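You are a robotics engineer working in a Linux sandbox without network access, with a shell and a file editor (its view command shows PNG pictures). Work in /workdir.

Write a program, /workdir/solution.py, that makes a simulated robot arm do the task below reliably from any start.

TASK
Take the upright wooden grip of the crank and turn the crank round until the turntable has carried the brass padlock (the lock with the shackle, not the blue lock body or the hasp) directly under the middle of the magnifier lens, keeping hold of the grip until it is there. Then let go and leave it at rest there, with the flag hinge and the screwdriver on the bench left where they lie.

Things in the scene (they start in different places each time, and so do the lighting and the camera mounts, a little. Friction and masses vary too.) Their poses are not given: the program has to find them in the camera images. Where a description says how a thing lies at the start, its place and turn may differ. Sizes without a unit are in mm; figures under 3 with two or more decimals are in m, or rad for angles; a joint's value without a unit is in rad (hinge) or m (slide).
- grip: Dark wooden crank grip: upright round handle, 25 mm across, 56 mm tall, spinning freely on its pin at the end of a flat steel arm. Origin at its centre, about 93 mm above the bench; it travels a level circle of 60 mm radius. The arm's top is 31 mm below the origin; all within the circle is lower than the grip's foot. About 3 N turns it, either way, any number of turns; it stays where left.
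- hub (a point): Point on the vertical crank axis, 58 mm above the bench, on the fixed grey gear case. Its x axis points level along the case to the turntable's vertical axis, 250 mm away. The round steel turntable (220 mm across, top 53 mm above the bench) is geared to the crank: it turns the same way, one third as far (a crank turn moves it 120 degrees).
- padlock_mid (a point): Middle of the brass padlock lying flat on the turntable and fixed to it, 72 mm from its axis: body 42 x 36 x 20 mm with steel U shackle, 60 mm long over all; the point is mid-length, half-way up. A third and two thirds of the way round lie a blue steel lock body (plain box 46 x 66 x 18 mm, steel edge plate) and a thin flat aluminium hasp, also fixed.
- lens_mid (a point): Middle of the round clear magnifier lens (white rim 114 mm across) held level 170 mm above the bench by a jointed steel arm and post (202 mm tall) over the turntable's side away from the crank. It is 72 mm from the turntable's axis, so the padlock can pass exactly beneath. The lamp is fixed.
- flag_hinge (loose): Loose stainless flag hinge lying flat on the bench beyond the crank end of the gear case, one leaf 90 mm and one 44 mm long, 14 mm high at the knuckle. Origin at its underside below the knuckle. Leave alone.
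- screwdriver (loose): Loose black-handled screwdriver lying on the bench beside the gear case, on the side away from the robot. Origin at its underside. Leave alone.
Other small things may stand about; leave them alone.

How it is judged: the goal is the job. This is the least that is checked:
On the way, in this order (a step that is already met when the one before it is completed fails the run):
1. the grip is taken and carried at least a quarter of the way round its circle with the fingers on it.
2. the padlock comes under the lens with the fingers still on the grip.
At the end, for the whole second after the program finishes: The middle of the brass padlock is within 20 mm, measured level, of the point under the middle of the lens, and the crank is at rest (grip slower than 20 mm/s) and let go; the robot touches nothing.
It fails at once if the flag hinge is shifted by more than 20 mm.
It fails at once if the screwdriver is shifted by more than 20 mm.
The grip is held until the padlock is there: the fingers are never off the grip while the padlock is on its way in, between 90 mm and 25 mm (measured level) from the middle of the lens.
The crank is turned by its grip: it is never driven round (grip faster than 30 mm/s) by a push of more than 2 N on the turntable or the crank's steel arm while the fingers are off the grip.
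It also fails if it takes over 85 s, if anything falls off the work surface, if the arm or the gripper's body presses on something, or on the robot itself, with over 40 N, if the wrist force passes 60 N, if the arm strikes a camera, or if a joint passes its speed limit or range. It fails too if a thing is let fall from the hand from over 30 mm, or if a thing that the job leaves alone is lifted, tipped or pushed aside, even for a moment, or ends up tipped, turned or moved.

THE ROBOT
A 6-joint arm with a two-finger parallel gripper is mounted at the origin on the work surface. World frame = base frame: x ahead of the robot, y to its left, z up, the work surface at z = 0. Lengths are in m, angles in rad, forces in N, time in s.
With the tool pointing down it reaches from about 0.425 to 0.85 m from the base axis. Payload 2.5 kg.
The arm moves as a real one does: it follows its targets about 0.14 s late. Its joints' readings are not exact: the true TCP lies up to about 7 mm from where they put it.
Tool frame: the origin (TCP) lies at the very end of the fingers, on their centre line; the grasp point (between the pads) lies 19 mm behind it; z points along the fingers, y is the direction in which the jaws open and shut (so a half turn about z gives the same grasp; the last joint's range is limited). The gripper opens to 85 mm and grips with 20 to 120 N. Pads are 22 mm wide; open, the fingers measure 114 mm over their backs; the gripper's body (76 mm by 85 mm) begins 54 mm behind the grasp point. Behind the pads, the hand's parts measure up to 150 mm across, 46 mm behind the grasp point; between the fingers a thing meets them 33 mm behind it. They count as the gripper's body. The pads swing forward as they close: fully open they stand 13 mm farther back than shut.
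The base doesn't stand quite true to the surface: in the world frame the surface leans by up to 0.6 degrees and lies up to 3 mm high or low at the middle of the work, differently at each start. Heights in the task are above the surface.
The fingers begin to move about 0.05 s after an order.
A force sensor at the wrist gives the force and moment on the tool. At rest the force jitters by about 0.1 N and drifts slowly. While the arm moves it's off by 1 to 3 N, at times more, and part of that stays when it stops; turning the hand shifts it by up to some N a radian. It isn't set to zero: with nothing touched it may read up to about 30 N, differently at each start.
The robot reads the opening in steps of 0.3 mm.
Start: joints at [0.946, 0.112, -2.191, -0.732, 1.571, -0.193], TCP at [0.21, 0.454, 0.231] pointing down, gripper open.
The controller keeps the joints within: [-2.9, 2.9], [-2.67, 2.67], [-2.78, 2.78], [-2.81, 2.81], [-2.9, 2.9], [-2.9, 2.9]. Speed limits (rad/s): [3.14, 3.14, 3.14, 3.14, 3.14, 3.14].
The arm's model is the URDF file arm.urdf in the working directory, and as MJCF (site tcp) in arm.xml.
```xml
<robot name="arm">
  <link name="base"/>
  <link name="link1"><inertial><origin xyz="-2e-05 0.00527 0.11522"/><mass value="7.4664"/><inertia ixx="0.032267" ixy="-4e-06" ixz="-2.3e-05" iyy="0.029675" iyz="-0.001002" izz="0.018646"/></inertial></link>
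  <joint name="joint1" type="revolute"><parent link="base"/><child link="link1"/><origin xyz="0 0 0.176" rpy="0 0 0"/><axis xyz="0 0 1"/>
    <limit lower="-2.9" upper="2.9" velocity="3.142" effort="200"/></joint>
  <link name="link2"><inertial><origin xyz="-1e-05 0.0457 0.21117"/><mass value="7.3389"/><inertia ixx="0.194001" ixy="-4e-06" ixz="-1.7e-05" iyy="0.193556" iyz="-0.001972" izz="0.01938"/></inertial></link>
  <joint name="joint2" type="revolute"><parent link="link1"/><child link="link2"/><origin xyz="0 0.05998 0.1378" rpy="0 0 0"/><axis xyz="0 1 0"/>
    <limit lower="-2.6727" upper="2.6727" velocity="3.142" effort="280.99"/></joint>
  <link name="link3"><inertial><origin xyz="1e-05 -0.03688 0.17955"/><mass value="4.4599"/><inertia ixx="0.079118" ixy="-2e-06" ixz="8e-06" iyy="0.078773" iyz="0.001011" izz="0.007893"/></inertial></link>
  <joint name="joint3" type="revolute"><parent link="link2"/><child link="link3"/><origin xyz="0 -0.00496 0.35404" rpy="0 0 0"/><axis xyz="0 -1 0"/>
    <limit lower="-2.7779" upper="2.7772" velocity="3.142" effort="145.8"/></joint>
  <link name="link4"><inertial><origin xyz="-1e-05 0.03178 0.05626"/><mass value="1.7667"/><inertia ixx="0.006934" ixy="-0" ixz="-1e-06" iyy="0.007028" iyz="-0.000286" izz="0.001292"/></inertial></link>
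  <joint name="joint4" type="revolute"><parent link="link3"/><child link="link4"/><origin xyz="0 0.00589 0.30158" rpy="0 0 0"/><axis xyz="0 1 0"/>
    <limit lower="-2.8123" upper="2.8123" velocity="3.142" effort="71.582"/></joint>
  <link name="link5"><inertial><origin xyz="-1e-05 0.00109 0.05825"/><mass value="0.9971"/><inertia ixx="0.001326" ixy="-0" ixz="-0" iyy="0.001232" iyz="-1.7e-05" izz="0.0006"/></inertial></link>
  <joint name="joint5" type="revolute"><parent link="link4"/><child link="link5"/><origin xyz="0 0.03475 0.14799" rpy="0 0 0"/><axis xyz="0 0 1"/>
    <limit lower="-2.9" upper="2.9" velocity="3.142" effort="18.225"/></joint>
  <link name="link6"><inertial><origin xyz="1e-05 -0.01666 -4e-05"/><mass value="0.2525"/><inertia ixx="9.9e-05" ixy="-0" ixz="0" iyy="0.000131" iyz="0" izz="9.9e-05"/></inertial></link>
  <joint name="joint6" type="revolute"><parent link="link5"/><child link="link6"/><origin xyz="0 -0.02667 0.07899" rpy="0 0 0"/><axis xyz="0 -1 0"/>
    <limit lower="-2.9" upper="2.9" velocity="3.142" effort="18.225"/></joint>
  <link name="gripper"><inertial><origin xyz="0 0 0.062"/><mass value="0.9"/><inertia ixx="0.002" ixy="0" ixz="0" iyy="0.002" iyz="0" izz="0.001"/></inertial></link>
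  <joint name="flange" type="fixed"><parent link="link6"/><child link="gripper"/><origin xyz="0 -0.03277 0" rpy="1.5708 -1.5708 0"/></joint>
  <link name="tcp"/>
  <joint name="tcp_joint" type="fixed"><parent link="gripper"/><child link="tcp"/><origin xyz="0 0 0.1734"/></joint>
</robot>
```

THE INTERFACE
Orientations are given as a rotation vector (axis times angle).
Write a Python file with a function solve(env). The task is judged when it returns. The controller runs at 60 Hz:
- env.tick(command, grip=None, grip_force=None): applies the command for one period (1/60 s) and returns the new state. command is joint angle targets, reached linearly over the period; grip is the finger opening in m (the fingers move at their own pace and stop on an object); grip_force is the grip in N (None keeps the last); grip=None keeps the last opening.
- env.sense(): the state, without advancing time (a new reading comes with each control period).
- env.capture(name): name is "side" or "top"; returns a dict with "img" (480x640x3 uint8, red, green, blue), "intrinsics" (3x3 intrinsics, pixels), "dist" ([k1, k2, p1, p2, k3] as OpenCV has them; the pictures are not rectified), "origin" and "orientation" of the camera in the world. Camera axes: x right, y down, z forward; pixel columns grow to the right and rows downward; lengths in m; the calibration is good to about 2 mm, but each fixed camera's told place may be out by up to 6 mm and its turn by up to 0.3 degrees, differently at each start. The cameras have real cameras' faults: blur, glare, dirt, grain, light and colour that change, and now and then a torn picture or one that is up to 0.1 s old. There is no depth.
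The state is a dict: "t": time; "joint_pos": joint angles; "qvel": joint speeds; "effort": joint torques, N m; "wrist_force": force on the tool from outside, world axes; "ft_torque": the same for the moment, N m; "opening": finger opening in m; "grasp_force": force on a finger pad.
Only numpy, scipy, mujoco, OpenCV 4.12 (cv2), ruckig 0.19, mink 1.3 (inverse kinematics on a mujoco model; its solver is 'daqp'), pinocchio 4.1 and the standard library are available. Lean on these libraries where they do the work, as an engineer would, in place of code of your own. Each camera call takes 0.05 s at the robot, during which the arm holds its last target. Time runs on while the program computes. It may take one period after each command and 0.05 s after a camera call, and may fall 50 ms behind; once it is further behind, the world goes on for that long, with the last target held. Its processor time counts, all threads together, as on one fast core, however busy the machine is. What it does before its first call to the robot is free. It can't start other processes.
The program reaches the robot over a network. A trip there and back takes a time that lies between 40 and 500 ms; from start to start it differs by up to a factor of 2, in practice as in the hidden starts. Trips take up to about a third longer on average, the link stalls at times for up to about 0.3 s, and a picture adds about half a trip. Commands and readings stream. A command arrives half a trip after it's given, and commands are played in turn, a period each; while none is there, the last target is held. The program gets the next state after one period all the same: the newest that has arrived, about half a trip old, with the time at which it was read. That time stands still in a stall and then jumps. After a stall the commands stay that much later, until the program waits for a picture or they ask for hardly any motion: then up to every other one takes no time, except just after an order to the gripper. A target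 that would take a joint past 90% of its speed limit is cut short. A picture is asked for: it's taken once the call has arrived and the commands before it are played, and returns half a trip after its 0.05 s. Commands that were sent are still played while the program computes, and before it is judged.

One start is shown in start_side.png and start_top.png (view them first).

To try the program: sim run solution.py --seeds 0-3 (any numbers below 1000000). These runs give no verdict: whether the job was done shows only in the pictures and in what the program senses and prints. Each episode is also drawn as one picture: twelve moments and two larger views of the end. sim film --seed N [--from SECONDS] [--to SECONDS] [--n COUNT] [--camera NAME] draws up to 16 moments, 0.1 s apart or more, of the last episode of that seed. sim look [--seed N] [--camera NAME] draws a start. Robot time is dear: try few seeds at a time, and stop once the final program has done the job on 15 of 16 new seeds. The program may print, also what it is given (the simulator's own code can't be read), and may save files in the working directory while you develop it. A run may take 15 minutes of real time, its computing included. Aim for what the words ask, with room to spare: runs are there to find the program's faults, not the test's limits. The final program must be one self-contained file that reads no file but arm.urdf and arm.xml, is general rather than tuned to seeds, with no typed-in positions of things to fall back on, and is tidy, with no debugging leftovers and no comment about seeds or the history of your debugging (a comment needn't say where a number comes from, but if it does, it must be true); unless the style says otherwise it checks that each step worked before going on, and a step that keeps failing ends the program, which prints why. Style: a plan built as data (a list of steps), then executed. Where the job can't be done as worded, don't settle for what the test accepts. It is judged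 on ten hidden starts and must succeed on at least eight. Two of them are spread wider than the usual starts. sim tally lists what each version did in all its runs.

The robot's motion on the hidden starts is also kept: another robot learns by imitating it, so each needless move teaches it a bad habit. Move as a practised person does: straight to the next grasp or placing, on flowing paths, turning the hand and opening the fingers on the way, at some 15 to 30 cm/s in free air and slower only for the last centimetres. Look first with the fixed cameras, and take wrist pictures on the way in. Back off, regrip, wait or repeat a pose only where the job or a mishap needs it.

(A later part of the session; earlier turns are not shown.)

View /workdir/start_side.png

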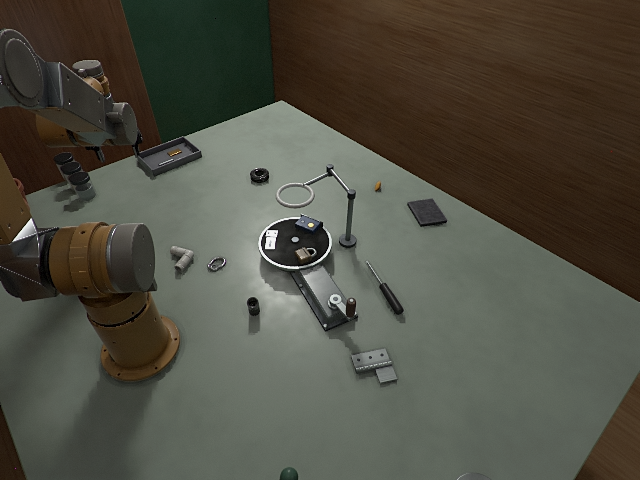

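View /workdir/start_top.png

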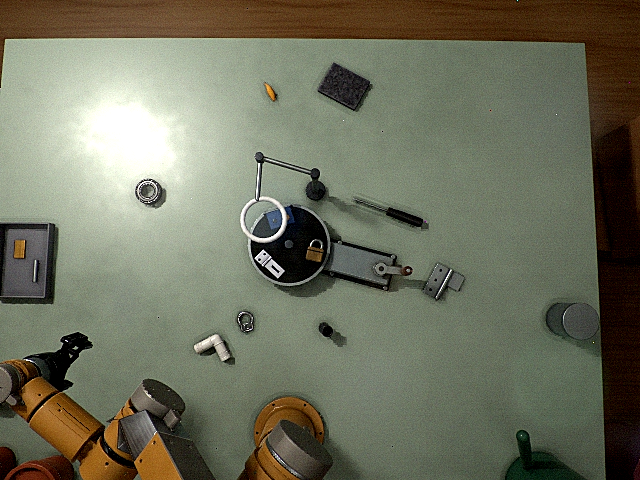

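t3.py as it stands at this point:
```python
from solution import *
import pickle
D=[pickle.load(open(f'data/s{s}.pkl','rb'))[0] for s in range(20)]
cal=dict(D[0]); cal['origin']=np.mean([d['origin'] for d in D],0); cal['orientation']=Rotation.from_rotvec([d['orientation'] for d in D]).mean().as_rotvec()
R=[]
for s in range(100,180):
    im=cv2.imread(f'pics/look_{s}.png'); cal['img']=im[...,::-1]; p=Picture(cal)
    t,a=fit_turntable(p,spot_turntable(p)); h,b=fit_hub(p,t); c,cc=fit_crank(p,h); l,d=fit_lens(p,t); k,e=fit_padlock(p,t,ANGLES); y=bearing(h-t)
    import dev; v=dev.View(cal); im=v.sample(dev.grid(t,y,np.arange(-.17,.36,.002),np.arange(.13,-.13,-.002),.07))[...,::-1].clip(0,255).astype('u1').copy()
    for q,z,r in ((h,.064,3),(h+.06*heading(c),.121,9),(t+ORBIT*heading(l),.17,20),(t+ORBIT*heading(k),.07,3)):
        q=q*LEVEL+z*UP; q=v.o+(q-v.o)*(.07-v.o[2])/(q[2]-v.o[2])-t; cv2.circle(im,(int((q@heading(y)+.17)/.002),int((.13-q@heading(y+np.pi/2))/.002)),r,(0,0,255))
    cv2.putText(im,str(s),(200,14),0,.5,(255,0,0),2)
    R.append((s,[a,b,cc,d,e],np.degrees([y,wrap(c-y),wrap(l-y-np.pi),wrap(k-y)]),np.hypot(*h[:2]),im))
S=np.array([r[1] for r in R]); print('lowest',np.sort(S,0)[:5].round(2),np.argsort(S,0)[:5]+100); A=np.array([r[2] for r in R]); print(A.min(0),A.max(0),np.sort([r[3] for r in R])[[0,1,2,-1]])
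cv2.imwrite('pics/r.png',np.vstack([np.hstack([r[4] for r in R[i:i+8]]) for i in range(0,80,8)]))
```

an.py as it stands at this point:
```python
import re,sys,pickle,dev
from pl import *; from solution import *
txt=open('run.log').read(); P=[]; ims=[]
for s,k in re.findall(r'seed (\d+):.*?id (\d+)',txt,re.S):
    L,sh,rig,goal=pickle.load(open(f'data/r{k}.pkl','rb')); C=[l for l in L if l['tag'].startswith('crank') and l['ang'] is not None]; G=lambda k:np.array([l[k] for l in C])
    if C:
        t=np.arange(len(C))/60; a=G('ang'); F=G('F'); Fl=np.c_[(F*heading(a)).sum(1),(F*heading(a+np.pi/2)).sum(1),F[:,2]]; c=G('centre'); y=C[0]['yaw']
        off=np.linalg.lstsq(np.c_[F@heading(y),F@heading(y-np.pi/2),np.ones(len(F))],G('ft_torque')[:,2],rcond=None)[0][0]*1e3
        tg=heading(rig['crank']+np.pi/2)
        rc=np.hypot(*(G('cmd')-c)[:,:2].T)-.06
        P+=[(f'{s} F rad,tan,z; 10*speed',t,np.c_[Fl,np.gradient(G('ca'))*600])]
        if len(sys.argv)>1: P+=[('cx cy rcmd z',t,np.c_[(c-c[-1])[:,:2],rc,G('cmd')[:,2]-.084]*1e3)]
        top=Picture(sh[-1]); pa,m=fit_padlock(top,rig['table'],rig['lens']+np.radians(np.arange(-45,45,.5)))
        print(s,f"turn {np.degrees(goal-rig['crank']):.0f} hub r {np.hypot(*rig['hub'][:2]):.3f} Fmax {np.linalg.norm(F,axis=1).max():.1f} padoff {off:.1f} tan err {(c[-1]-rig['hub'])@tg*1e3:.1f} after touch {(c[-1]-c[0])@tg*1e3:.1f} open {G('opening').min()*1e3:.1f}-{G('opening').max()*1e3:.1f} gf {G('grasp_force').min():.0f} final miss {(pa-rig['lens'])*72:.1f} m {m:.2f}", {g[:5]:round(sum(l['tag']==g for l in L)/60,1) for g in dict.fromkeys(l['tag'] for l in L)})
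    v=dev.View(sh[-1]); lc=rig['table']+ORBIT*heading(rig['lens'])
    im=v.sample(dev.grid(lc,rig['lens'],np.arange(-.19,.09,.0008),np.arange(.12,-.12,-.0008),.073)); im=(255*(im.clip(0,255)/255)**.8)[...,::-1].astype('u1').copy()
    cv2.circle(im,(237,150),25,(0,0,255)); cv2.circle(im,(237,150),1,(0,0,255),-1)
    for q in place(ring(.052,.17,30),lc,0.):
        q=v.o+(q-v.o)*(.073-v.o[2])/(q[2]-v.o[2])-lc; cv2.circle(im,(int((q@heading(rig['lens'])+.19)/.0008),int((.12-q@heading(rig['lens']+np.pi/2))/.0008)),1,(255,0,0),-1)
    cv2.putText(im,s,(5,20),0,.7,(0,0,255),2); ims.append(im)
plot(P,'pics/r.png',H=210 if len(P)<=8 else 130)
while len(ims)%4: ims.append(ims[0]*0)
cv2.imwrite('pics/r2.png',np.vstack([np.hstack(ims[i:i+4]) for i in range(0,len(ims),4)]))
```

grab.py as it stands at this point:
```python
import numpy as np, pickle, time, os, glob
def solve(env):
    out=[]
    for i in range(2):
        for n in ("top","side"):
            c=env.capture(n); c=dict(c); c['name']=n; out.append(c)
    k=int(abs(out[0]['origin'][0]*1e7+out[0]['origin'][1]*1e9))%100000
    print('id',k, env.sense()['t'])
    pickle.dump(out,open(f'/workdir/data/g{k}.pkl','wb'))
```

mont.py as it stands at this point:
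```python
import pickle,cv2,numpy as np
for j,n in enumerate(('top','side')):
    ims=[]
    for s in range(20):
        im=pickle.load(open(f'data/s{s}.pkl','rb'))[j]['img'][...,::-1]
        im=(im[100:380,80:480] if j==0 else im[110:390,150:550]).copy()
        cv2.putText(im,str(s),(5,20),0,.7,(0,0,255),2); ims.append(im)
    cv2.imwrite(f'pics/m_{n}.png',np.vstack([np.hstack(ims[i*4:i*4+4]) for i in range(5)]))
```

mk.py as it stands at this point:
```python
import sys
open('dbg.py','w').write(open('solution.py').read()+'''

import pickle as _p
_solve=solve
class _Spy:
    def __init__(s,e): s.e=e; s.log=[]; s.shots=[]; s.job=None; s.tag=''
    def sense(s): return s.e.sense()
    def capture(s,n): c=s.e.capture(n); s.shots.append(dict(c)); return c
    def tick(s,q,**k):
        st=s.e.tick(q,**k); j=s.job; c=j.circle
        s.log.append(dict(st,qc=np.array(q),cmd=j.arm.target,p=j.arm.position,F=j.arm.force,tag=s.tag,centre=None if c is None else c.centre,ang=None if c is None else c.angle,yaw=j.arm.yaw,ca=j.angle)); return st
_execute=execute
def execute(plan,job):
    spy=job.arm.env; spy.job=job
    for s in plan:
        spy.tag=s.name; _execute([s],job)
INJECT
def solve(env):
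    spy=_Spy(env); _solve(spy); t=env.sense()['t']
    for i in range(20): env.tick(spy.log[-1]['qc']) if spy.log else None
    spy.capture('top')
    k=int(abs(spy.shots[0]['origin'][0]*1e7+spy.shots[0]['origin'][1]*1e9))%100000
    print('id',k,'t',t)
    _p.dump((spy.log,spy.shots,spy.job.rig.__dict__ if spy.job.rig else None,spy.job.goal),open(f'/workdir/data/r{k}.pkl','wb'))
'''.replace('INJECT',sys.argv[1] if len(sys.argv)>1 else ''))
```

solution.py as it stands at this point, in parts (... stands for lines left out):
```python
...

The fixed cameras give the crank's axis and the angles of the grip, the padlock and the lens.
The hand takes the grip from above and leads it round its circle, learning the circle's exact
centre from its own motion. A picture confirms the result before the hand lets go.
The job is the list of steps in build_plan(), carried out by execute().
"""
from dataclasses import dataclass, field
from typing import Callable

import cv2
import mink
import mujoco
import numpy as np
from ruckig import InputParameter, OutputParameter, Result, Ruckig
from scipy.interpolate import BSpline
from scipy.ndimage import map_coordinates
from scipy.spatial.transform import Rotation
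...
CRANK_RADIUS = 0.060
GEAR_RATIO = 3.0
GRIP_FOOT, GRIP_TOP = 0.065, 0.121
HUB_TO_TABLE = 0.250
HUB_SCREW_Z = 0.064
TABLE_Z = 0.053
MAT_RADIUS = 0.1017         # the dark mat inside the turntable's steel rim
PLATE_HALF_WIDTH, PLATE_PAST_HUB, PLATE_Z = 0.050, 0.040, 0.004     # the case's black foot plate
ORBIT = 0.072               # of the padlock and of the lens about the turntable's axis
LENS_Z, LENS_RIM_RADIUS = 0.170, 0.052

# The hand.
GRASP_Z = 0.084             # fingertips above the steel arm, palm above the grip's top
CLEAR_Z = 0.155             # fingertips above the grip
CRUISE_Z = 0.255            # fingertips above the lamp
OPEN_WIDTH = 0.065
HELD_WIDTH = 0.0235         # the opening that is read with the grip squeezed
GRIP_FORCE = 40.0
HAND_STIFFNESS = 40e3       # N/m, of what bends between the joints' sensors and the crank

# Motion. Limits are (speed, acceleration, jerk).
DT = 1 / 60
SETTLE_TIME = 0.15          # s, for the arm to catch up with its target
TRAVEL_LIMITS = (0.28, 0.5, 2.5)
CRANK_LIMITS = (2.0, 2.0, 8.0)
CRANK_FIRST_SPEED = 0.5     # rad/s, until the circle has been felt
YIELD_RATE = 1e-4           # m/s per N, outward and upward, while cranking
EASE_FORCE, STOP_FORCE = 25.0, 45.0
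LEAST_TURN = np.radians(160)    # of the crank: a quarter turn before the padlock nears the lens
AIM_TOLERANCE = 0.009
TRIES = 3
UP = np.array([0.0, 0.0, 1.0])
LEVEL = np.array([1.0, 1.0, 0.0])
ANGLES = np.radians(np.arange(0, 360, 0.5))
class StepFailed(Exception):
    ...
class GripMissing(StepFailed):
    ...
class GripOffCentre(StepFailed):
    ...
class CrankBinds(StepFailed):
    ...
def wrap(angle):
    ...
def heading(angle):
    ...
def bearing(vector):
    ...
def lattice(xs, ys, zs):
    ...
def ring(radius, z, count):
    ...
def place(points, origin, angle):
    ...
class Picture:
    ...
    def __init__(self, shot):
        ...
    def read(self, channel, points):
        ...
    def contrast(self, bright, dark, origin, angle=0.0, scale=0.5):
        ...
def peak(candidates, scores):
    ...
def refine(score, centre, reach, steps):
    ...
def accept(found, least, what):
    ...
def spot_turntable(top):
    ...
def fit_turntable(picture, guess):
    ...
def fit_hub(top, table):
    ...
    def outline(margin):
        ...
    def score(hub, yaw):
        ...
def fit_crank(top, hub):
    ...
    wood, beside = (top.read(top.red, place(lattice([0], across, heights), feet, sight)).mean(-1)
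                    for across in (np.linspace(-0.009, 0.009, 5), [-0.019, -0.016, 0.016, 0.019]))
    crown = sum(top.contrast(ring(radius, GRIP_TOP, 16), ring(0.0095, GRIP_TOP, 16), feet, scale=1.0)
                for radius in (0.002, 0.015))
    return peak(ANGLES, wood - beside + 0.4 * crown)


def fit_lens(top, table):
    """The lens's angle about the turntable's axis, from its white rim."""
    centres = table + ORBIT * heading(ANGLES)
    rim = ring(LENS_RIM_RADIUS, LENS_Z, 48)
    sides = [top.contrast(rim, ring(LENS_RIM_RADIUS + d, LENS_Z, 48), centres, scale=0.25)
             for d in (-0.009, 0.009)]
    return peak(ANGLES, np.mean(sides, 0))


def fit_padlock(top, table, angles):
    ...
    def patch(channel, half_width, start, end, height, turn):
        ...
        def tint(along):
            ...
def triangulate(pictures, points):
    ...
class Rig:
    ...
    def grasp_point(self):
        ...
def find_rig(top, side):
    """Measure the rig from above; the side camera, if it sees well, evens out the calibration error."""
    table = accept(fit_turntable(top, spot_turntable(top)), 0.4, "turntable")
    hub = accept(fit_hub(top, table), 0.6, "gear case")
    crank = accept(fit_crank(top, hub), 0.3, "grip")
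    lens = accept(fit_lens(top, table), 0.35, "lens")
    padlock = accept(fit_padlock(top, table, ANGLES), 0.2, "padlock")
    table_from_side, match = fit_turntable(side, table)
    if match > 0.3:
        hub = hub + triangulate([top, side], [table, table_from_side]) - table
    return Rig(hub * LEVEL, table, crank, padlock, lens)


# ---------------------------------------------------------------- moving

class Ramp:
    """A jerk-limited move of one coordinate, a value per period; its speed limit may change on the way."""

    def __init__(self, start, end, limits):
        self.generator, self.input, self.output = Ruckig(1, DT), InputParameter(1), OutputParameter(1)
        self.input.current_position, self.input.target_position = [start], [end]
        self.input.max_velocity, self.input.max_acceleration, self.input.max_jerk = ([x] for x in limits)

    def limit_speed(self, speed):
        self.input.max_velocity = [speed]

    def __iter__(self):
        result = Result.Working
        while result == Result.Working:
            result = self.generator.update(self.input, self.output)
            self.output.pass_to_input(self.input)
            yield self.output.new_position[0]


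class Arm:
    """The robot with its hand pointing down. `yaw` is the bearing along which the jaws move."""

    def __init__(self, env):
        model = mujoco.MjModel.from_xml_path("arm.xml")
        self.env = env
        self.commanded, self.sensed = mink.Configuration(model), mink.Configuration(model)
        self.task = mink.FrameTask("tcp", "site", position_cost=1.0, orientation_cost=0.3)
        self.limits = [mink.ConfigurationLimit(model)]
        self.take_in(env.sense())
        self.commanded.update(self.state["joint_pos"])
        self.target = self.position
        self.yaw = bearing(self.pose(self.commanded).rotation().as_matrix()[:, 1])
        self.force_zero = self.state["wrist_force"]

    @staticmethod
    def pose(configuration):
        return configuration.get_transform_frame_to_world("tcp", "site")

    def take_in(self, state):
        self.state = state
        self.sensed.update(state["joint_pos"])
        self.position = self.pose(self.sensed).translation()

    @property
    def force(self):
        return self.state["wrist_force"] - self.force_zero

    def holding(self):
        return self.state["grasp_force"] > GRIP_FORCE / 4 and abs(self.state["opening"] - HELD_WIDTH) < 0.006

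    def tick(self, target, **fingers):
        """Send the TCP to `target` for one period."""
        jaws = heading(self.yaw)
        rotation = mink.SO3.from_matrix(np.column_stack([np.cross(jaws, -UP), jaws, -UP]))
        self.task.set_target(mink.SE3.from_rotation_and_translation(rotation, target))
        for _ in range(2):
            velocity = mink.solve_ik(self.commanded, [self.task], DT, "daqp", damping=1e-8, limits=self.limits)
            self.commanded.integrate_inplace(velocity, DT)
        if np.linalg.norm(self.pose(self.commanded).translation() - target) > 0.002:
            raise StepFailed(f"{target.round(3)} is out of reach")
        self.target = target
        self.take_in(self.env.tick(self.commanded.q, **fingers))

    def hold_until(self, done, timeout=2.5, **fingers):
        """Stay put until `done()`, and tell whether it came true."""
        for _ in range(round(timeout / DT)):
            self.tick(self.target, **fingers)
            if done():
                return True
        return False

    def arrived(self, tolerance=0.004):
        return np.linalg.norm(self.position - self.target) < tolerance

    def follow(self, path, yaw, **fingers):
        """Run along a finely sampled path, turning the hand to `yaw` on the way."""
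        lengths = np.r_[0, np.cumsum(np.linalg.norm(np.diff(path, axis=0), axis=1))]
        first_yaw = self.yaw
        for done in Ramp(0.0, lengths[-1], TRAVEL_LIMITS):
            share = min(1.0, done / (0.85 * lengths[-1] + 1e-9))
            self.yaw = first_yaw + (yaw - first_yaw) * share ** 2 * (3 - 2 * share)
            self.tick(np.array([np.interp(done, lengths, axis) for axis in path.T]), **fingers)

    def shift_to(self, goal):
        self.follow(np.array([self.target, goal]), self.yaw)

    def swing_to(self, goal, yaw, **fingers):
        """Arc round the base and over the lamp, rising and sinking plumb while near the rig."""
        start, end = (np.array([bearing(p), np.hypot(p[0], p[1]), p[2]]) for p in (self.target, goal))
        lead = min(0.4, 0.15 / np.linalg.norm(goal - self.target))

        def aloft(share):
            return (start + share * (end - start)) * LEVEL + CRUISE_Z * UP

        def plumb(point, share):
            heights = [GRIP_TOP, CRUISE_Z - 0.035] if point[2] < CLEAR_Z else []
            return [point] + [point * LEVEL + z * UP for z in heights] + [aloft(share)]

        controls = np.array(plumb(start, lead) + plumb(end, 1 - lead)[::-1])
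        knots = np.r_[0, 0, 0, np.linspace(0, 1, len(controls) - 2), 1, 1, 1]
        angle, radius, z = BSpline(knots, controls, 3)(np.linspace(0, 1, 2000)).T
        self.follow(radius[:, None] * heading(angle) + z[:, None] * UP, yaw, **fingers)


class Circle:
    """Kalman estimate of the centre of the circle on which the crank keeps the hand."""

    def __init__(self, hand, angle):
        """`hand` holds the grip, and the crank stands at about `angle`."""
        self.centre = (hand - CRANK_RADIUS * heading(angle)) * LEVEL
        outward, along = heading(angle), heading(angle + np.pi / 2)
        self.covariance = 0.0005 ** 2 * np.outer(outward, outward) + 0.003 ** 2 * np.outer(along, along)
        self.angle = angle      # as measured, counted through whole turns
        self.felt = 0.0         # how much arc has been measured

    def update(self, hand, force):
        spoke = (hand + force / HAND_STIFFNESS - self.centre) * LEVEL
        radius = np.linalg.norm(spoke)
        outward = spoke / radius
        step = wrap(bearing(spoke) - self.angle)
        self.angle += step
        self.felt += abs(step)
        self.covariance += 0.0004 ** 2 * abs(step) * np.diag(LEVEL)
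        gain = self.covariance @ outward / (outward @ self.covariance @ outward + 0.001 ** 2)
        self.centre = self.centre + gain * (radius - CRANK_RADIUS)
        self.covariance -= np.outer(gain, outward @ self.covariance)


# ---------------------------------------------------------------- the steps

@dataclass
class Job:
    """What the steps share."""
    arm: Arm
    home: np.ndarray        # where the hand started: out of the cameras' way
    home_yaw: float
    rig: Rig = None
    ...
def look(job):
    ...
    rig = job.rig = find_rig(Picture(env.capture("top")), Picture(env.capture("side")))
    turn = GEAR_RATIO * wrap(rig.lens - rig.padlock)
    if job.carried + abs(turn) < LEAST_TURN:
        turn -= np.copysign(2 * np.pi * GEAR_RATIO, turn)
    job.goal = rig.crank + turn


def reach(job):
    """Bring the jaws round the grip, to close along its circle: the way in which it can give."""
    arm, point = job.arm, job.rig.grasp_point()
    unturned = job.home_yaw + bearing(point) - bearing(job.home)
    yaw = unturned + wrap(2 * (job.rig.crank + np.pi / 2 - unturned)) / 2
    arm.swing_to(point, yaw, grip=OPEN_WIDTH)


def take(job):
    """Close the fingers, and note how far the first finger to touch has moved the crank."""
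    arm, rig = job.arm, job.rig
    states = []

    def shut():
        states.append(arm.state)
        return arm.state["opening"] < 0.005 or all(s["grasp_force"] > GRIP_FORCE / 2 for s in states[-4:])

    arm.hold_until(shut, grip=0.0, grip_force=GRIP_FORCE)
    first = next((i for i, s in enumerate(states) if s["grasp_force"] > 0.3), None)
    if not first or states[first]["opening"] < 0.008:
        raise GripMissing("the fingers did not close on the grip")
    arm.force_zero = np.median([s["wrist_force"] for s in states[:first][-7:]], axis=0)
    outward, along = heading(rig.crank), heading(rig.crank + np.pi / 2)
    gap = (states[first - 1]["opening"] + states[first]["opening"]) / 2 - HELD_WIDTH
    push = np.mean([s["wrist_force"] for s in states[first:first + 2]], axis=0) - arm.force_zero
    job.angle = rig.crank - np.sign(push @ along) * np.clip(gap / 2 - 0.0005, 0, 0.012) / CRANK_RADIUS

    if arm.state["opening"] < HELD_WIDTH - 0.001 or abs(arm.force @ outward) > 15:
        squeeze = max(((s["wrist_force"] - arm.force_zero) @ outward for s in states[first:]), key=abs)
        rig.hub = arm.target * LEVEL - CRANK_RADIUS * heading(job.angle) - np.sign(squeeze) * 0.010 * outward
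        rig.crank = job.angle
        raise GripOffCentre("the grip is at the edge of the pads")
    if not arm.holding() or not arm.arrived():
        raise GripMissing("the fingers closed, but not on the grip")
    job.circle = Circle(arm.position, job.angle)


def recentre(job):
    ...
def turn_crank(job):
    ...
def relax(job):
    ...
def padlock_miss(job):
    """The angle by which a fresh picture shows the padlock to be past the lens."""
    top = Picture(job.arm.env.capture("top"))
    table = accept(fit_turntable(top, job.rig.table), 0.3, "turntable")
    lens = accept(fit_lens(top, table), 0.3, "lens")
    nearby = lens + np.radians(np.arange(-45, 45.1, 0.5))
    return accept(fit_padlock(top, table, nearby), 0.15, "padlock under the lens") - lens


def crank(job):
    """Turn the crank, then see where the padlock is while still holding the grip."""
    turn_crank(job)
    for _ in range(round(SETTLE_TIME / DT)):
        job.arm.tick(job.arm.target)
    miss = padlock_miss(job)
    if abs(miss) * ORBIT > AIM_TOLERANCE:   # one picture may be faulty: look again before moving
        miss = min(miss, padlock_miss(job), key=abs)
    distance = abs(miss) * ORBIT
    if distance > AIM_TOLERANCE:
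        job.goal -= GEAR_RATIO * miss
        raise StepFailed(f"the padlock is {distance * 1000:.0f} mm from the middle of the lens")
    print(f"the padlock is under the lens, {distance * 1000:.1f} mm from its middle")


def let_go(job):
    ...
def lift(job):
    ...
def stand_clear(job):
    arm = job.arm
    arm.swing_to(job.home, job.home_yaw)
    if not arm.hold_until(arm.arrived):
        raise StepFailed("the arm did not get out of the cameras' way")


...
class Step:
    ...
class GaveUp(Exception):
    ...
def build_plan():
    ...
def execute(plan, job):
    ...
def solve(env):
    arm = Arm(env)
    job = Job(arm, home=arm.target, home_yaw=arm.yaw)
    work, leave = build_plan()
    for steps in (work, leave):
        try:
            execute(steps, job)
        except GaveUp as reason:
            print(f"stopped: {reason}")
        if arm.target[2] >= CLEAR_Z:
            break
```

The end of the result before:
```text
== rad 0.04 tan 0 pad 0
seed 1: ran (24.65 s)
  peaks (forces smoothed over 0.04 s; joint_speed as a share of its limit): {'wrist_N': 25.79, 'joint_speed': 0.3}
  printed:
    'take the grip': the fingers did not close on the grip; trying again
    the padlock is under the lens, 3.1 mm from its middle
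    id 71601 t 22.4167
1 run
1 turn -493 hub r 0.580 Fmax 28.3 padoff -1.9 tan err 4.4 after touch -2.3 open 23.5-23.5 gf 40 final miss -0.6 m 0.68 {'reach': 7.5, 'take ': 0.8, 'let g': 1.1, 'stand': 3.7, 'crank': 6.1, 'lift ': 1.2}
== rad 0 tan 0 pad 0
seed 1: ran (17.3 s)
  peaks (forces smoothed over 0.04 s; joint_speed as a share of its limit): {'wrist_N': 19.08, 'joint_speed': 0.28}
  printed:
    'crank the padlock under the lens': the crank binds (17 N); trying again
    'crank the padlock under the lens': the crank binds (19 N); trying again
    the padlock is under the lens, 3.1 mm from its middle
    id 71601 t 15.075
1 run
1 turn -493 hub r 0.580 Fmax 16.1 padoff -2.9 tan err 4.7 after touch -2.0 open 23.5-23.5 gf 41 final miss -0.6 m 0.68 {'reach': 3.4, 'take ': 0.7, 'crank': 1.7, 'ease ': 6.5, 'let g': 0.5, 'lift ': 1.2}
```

```bash
cd /workdir; python3 - <<'E'
s=open('solution.py').read()
a=s.index('    top = Picture(job.arm.env.capture("top"))'); b=s.index("def crank(job)")
s=s[:a]+'''    rig, top = job.rig, Picture(job.arm.env.capture("top"))
    nearby = rig.lens + np.radians(np.arange(-45, 45.1, 0.5))
    return accept(fit_padlock(top, rig.table, nearby), 0.15, "padlock under the lens") - rig.lens


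'''+s[b:]
open('solution.py','w').write(s)
E
ls pics | grep -c look; ls pics | grep look | sort -V | sed -n '1,3p;$p'
sed -i "s#im=cv2.imread(f'pics/look_{s}.png')#im=cv2.imread(FS[s-100])#; s#^R=\[\]#import glob,re; FS=sorted(glob.glob('pics/look_*.png'),key=lambda f:int(re.findall(r'\\\\d+',f)[0]))[-80:]; R=[]#" t3.py; python3 t3.py
```

View /workdir/pics/r.png

```text
81
look_1.png
look_2.png
look_3.png
look_81.png
lowest [[0.69 1.03 0.47 0.32 0.57]
 [0.71 1.03 0.49 0.32 0.58]
 [0.71 1.09 0.5  0.34 0.63]
 [0.73 1.09 0.53 0.59 0.66]
 [0.73 1.11 0.55 0.61 0.71]] [[151 127 112 162 116]
 [166 114 127 145 158]
 [112 116 131 124 109]
 [103 122 132 157 125]
 [102 106 123 179 150]]
[-129.0619122   -91.63768205  -29.42162717  -30.63768205] [-71.42612025  87.93544837 142.05593135  28.75461316] [0.40601914 0.42464924 0.43296953 0.70773219]
```

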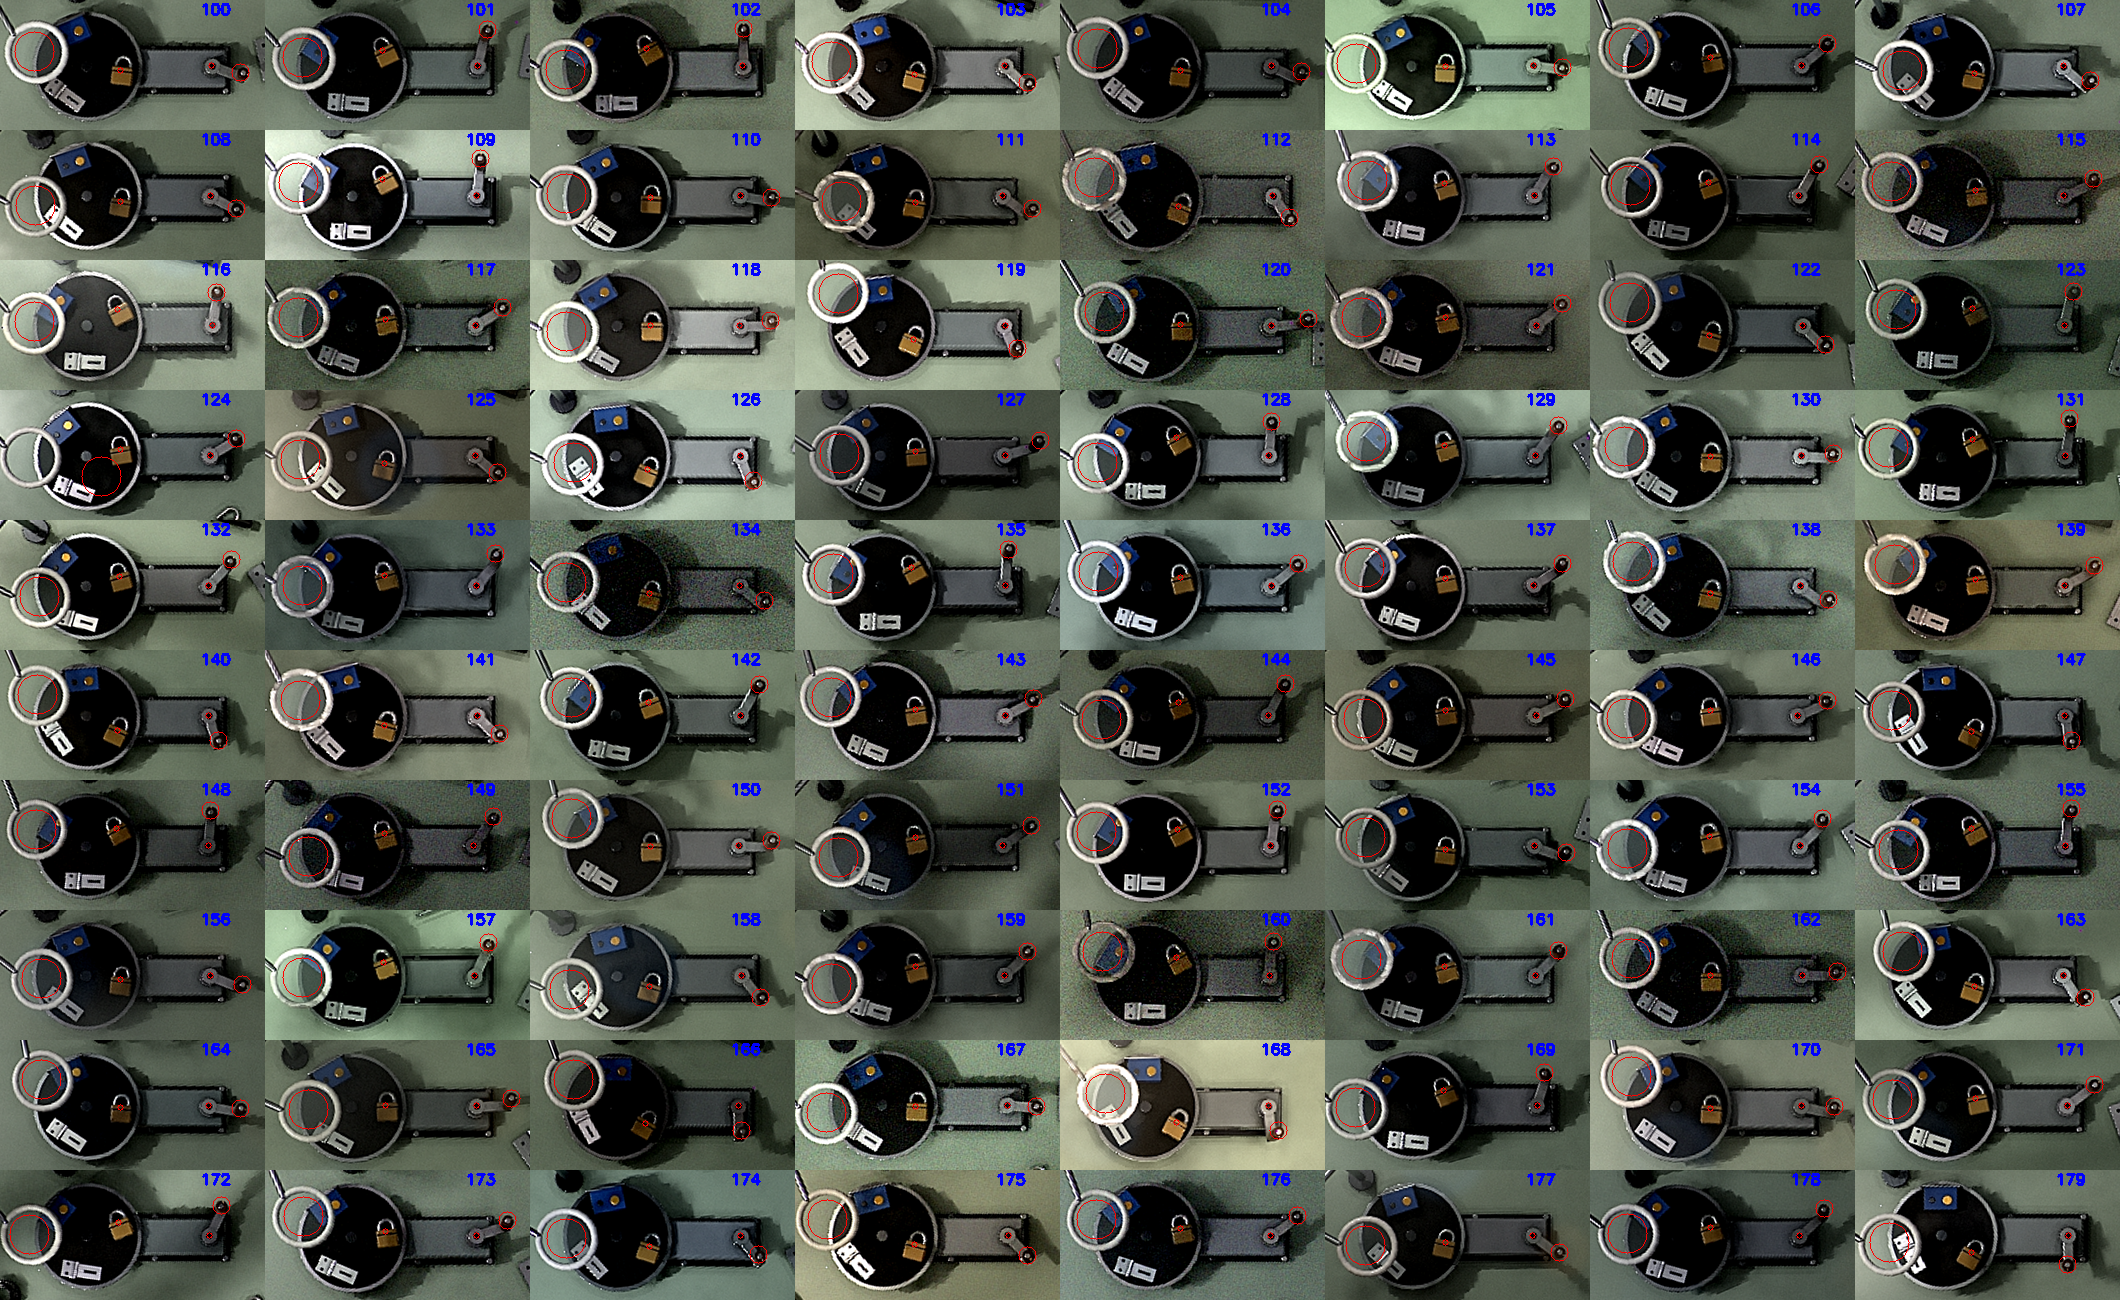

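```bash
cd /workdir; cat >> t3.py <<'E'
print([(r[0],round(r[3],3)) for r in sorted(R,key=lambda r:r[3])[:6]])
E
python3 t3.py | tail -1
cat > ident.py <<'E'
import subprocess,cv2,sys,re,numpy as np
for lab in map(int,sys.argv[1:]):
    ref=cv2.imread(f'pics/look_{lab-98}.png').astype(int)
    for d in (0,1,-1,2,-2):
        o=subprocess.run(f'sim look --seed {lab+d} --camera top',shell=True,capture_output=True,text=True).stdout
        if np.abs(cv2.imread(re.findall(r'/work\S+',o)[0])-ref).mean()<3: print(lab+d,end=' '); break
E
python3 ident.py 124 162 145 160 $(python3 t3.py | tail -1 | grep -oP '\(\K1\d\d' | head -3)
```

```text
[(151, np.float64(0.406)), (116, np.float64(0.425)), (121, np.float64(0.433)), (124, np.float64(0.436)), (117, np.float64(0.436)), (149, np.float64(0.439))]
124 162 145 160 151 116 121
```

```bash
cd /workdir; sim run grab.py --seeds 124,162,145,160,151,116,121 > g.log; python3 - <<'E'
import re,os,pickle,dev
from solution import *
ims=[]
for s,k in re.findall(r'seed (\d+):.*?id (\d+)',open('g.log').read(),re.S):
    os.rename(f'data/g{k}.pkl',f'data/s{s}.pkl'); d=pickle.load(open(f'data/s{s}.pkl','rb')); p=Picture(d[0])
    t,a=fit_turntable(p,spot_turntable(p)); h,b=fit_hub(p,t); l,m=fit_lens(p,t); print(s,np.hypot(*h[:2]).round(3),round(a,2),round(b,2),fit_crank(p,h),np.degrees(wrap(l-bearing(t-h))),m)
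    ims.append(dev.View(d[0]).sample(dev.grid(t,bearing(h-t),np.arange(-.15,.05,.0006),np.arange(.1,-.1,-.0006),.17))[...,::-1].clip(0,255).astype('u1'))
ims.append(ims[0]*0); cv2.imwrite('pics/r.png',np.vstack([np.hstack(ims[:4]),np.hstack(ims[4:8])]))
E
```

View /workdir/pics/r.png

```text
124 0.45 0.93 1.18 (np.float64(5.044001538263612), np.float32(0.9527725)) 4.013222767459013 0.7949647
162 0.463 0.85 1.2 (np.float64(4.014257279586958), np.float32(0.83571005)) -15.971909913711647 0.9385467
145 0.486 0.87 1.2 (np.float64(4.834562028024293), np.float32(0.8204765)) 14.459449705802387 0.8523035
160 0.494 0.81 1.19 (np.float64(0.026179938779914945), np.float32(0.883849)) -25.73616373423659 0.7250501
151 0.421 0.74 1.22 (np.float64(4.747295565424577), np.float32(0.70545083)) 24.401674676519107 0.97780216
116 0.431 0.86 1.13 (np.float64(0.04363323129985824), np.float32(0.79608387)) 2.024753817147388 0.9341825
121 0.425 0.79 1.23 (np.float64(5.044001538263612), np.float32(0.77709526)) -7.607057043675302 0.9365512
```

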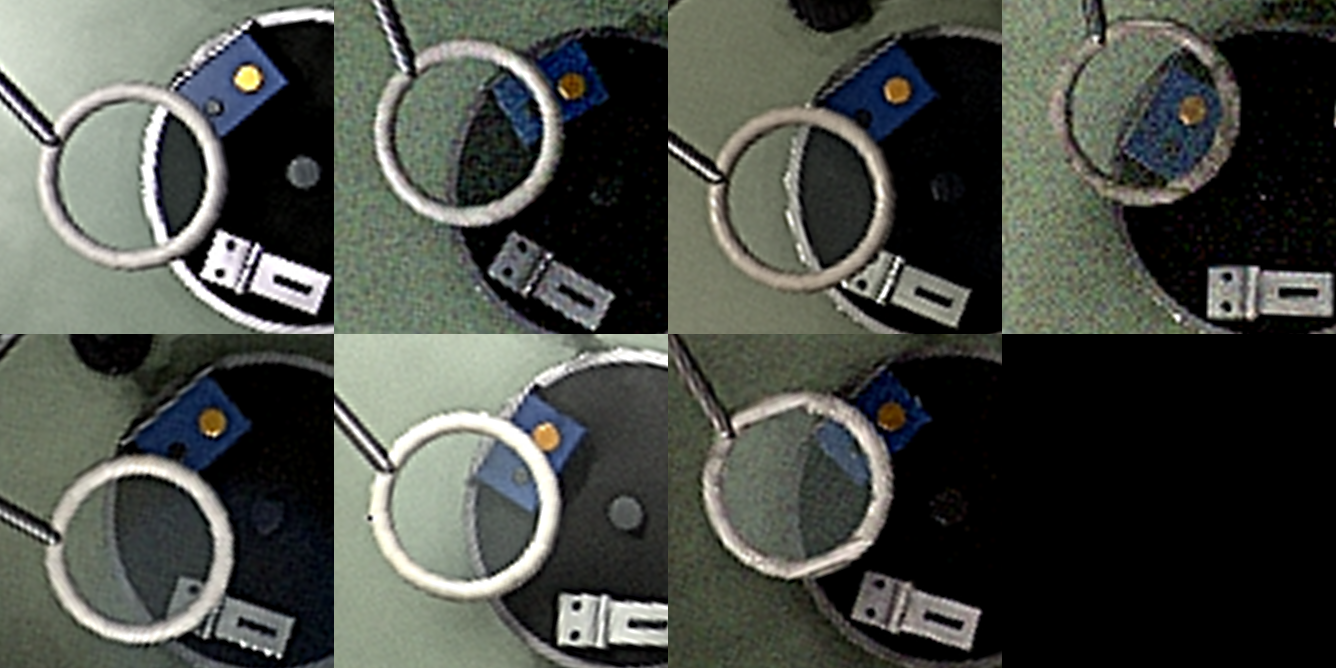

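```bash
cd /workdir; python3 - <<'E'
s=open('solution.py').read()
def rep(a,b):
    global s
    assert s.count(a)==1,a
    s=s.replace(a,b)
def cut(a,b,new):
    global s
    i=s.index(a); j=s.index(b,i); s=s[:i]+new+s[j:]
cut("# The hand.\n","OPEN_WIDTH",'''# The hand. Its position is that of the grasp point, between the pads.
GRASP_DEPTH = 0.019         # of the grasp point behind the TCP
GRASP_Z = 0.103             # fingertips above the steel arm, palm above the grip's top
CLEAR_Z = 0.175             # fingertips above the grip
CRUISE_Z = 0.275            # fingertips above the lamp
''')
rep('''
# Motion.''','''ELBOW_FOLD = 2.6            # the most that joint 3 is to bend, which keeps the wrist off the base
LEANS = np.radians(np.arange(0, 36, 2.5))
MOST_SKEW = np.radians(45)  # of the jaws from the grip's path; up to this the crank gives way to them

# Motion.''')
rep('''def fit_lens(top, table):
    """The lens's angle about the turntable's axis, from its white rim."""
    centres = table + ORBIT * heading(ANGLES)''','''def fit_lens(top, table, hub):
    """The lens's angle about the turntable's axis, from its white rim on the side away from the crank."""
    angles = ANGLES[heading(ANGLES) @ (table - hub) > 0]
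    centres = table + ORBIT * heading(angles)''')
rep('''(-0.009, 0.009)]
    return peak(ANGLES, np.mean''','''(-0.007, 0.007)]
    return peak(angles, np.mean''')
rep('fit_lens(top, table), 0.35','fit_lens(top, table, hub), 0.25')
cut("class Arm:","    @property",'''class Attitude(NamedTuple):
    """How the downward hand is turned."""
    yaw: float              # the bearing along which the jaws move
    lean: float = 0.0       # about that line: the wrist stands off towards yaw - 90 degrees

    def tcp_pose(self, grasp_point):
        jaws = heading(self.yaw)
        fingers = -np.cos(self.lean) * UP - np.sin(self.lean) * heading(self.yaw - np.pi / 2)
        rotation = mink.SO3.from_matrix(np.column_stack([np.cross(jaws, fingers), jaws, fingers]))
        return mink.SE3.from_rotation_and_translation(rotation, grasp_point + GRASP_DEPTH * fingers)


class Arm:
    """The robot, commanded by its hand's position and attitude."""

    def __init__(self, env):
        model = mujoco.MjModel.from_xml_path("arm.xml")
        self.env = env
        self.commanded, self.sensed, self.trial = (mink.Configuration(model) for _ in range(3))
        self.task = mink.FrameTask("tcp", "site", position_cost=1.0, orientation_cost=0.3)
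        self.limits = [mink.ConfigurationLimit(model)]
        self.take_in(env.sense())
        self.commanded.update(self.state["joint_pos"])
        self.target = self.position
        self.attitude = Attitude(bearing(self.tcp(self.commanded).rotation().as_matrix()[:, 1]))
        self.force_zero = self.state["wrist_force"]

    @staticmethod
    def tcp(configuration):
        return configuration.get_transform_frame_to_world("tcp", "site")

    def solve_ik(self, configuration, position, attitude, rounds):
        """Bring `configuration` to the hand pose, and tell whether it got there."""
        pose = attitude.tcp_pose(position)
        self.task.set_target(pose)
        for _ in range(rounds):
            velocity = mink.solve_ik(configuration, [self.task], DT, "daqp", damping=1e-8, limits=self.limits)
            configuration.integrate_inplace(velocity, DT)
        return np.linalg.norm(self.tcp(configuration).translation() - pose.translation()) < 0.002

    def has_room(self, position, attitude):
        """Whether the hand can stand so without the elbow folding too far."""
        joints = self.commanded.q
        joints[0] += bearing(position) - bearing(self.target)
        self.trial.update(joints)
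        return self.solve_ik(self.trial, position, attitude, 10) and abs(self.trial.q[2]) < ELBOW_FOLD

    def take_in(self, state):
        self.state = state
        self.sensed.update(state["joint_pos"])
        self.position = self.tcp(self.sensed).apply(-GRASP_DEPTH * UP)

''')
cut('        """Send the TCP to','        self.target = target','''        """Send the hand to `target` for one period."""
        if not self.solve_ik(self.commanded, target, self.attitude, 2):
            raise StepFailed(f"{target.round(3)} is out of reach")
''')
rep("from typing import Callable","from typing import Callable, NamedTuple")
rep('''def follow(self, path, yaw, **fingers):
        """Run along a finely sampled path, turning the hand to `yaw` on the way."""''','''def follow(self, path, attitude, **fingers):
        """Run along a finely sampled path, turning the hand to `attitude` on the way."""''')
rep("first_yaw = self.yaw\n","first, last = np.array(self.attitude), np.array(attitude)\n")
rep("self.yaw = first_yaw + (yaw - first_yaw) * share ** 2 * (3 - 2 * share)","self.attitude = Attitude(*first + (last - first) * share ** 2 * (3 - 2 * share))")
rep("goal]), self.yaw)","goal]), self.attitude)")
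rep("def swing_to(self, goal, yaw,","def swing_to(self, goal, attitude,")
rep("* UP, yaw, **fingers)","* UP, attitude, **fingers)")
rep("heights = [GRIP_TOP, CRUISE_Z - 0.035]","heights = [GRIP_TOP + GRASP_DEPTH, CRUISE_Z - 0.035]")
rep("    home_yaw: float\n","    home_attitude: Attitude\n")
rep("job.home, job.home_yaw)","job.home, job.home_attitude)")
rep("home_yaw=arm.yaw","home_attitude=arm.attitude")
cut("def reach(job):","def take(job)",'''def choose_attitude(job):
    """The attitude in which to hold the grip all the way round.

    Best is an upright hand whose jaws close along the grip's path, where the crank can give.
    If the circle passes too near the base for that, the wrist leans outward about the jaws'
    line, which leaves the pads flat on the grip; the jaws are skewed to make the lean count.
    """
    rig = job.rig
    outward = bearing(rig.hub)
    nearest = rig.hub - CRANK_RADIUS * heading(outward) + GRASP_Z * UP
    unturned = job.home_attitude.yaw + outward - bearing(job.home)
    off = wrap(2 * (rig.crank - outward)) / 2
    for lean in LEANS:
        skew = min(2 * lean, MOST_SKEW)
        turn = wrap(outward + off - np.clip(off, -skew, skew) + np.pi / 2 - unturned)
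        if abs(turn) > np.pi / 2:   # the same grasp, half a turn nearer
            turn, lean = wrap(turn + np.pi), -lean
        attitude = Attitude(unturned + turn, lean)
        if job.arm.has_room(nearest, attitude):
            return attitude
    raise StepFailed("the crank is too near the base to be turned")


def reach(job):
    job.arm.swing_to(job.rig.grasp_point(), choose_attitude(job), grip=OPEN_WIDTH)


''')
rep('''    job.angle = rig.crank - np.sign(push @ along) * np.clip(gap / 2 - 0.0005, 0, 0.012) / CRANK_RADIUS
''','''    moved = np.clip(gap / 2 - 0.0005, 0, 0.012) / abs(heading(arm.attitude.yaw) @ along)
    job.angle = rig.crank - np.sign(push @ along) * moved / CRANK_RADIUS
''')
open('solution.py','w').write(s)
E
sed -i 's/yaw=j.arm.yaw/yaw=j.arm.attitude.yaw,lean=j.arm.attitude.lean/' mk.py
sed -i "s/f\"turn {/f\"lean {np.degrees(C[0]['lean']):.0f} q3 {abs(G('qc')[:,2]).max():.2f} turn {/" an.py
cat > t4.py <<'E'
from solution import *
import pickle,time
class E:
    def __init__(s): s.q=np.array([0.946, 0.112, -2.191, -0.732, 1.571, -0.193]); s.Q=[]
    def sense(s): return dict(joint_pos=s.q,wrist_force=np.zeros(3))
    def tick(s,q,**k): s.q=q.copy(); s.Q.append(s.q); return s.sense()
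for r in (.39,.42,.45,.475,.76):
  for b in (-.8,.3):
    o=[]
    for c in (-170,-95,-85,-45,0,85,135):
        e=E(); a=Arm(e); rig=Rig(r*heading(b),None,b+np.radians(c),0,0); j=Job(a,a.target,a.attitude,rig)
        try:
            reach(j)
            for x in np.arange(0,6.3,.033): a.tick(rig.hub+.06*heading(rig.crank+x)+GRASP_Z*UP)
            lift(j); Q=np.array(e.Q); o.append(f"{np.degrees(a.attitude.lean):3.0f}/{abs(Q[:,2]).max():.2f}/{abs(np.diff(Q,axis=0)).max()*60:.1f}/{abs(Q[:,5]).max():.1f}")
        except StepFailed as f: o.append(str(f)[:20])
    print(r,b,*o)
for s in list(range(20))+[124,162,145,160,151,116,121]:
    p=Picture(pickle.load(open(f'data/s{s}.pkl','rb'))[0]); t,_=fit_turntable(p,spot_turntable(p)); h,_=fit_hub(p,t); l,m=fit_lens(p,t,h); print(s,round(np.degrees(l),1),round(float(m),2),end=' | ')
E
python3 t4.py
```

```text
0.39 -0.8 -20/2.58/1.3/0.3 -25/2.60/1.3/0.9 -22/2.59/1.1/0.5 -20/2.58/1.0/0.3 -20/2.58/1.0/0.3 -25/2.60/1.2/0.9 -20/2.58/1.3/0.3
0.39 0.3 -20/2.58/1.3/0.3 -25/2.60/1.3/0.9 -22/2.59/1.1/0.5 -20/2.58/1.0/0.3 -20/2.58/1.0/0.3 -25/2.60/1.1/0.9 -20/2.58/1.2/0.3
0.42 -0.8 -15/2.57/1.4/0.3 -20/2.59/1.3/1.0 -20/2.55/1.0/0.6 -15/2.57/1.0/0.3 -15/2.57/1.0/0.3 -20/2.59/1.2/1.0 -15/2.57/1.3/0.3
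0.42 0.3 -15/2.57/1.4/0.3 -20/2.59/1.3/1.0 -20/2.55/1.0/0.6 -15/2.57/1.0/0.3 -15/2.57/1.0/0.3 -20/2.59/1.1/1.0 -15/2.57/1.3/0.2
0.45 -0.8  -7/2.59/1.4/0.3 -15/2.58/1.3/1.2 -12/2.60/1.1/0.9 -10/2.56/1.0/0.4  -7/2.59/1.0/0.4 -15/2.58/1.2/1.2 -10/2.56/1.3/0.5
0.45 0.3  -7/2.59/1.4/0.3 -15/2.58/1.3/1.2 -12/2.60/1.1/0.9 -10/2.56/1.0/0.3  -7/2.59/1.0/0.3 -15/2.58/1.1/1.2 -10/2.56/1.3/0.3
0.475 -0.8  -2/2.59/1.5/0.4  -7/2.58/1.2/1.5  -5/2.60/1.1/1.2  -2/2.59/1.0/0.7  -2/2.58/0.9/0.4  -7/2.58/1.1/1.5  -2/2.59/1.3/0.8
0.475 0.3  -2/2.59/1.5/0.4  -7/2.58/1.2/1.5  -5/2.60/1.2/1.2  -2/2.59/1.0/0.6  -2/2.58/0.9/0.3  -7/2.58/1.2/1.5  -2/2.59/1.4/0.6
0.76 -0.8   0/2.19/0.6/0.4   0/2.19/0.6/1.7   0/2.19/0.8/1.5   0/2.19/0.6/0.8   0/2.19/0.6/0.4   0/2.19/0.6/1.7   0/2.19/0.6/0.9
0.76 0.3   0/2.19/0.6/0.4   0/2.19/0.8/1.7   0/2.19/1.2/1.4   0/2.19/0.7/0.7   0/2.19/0.6/0.3   0/2.19/0.8/1.7   0/2.19/0.9/0.7
0 100.5 0.93 | 1 111.5 0.89 | 2 28.0 0.96 | 3 67.0 0.94 | 4 63.0 0.8 | 5 46.5 0.81 | 6 43.0 0.97 | 7 101.5 0.95 | 8 67.5 0.74 | 9 111.5 0.79 | 10 87.5 0.93 | 11 44.0 0.69 | 12 63.0 0.88 | 13 43.0 0.93 | 14 111.0 0.91 | 15 68.5 0.87 | 16 87.0 0.81 | 17 63.5 0.94 | 18 73.5 0.77 | 19 78.0 0.94 | 124 83.5 0.84 | 162 34.0 0.79 | 145 86.5 0.66 | 160 67.5 0.72 | 151 83.0 0.93 | 116 104.0 0.93 | 121 62.0 0.77 |
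```

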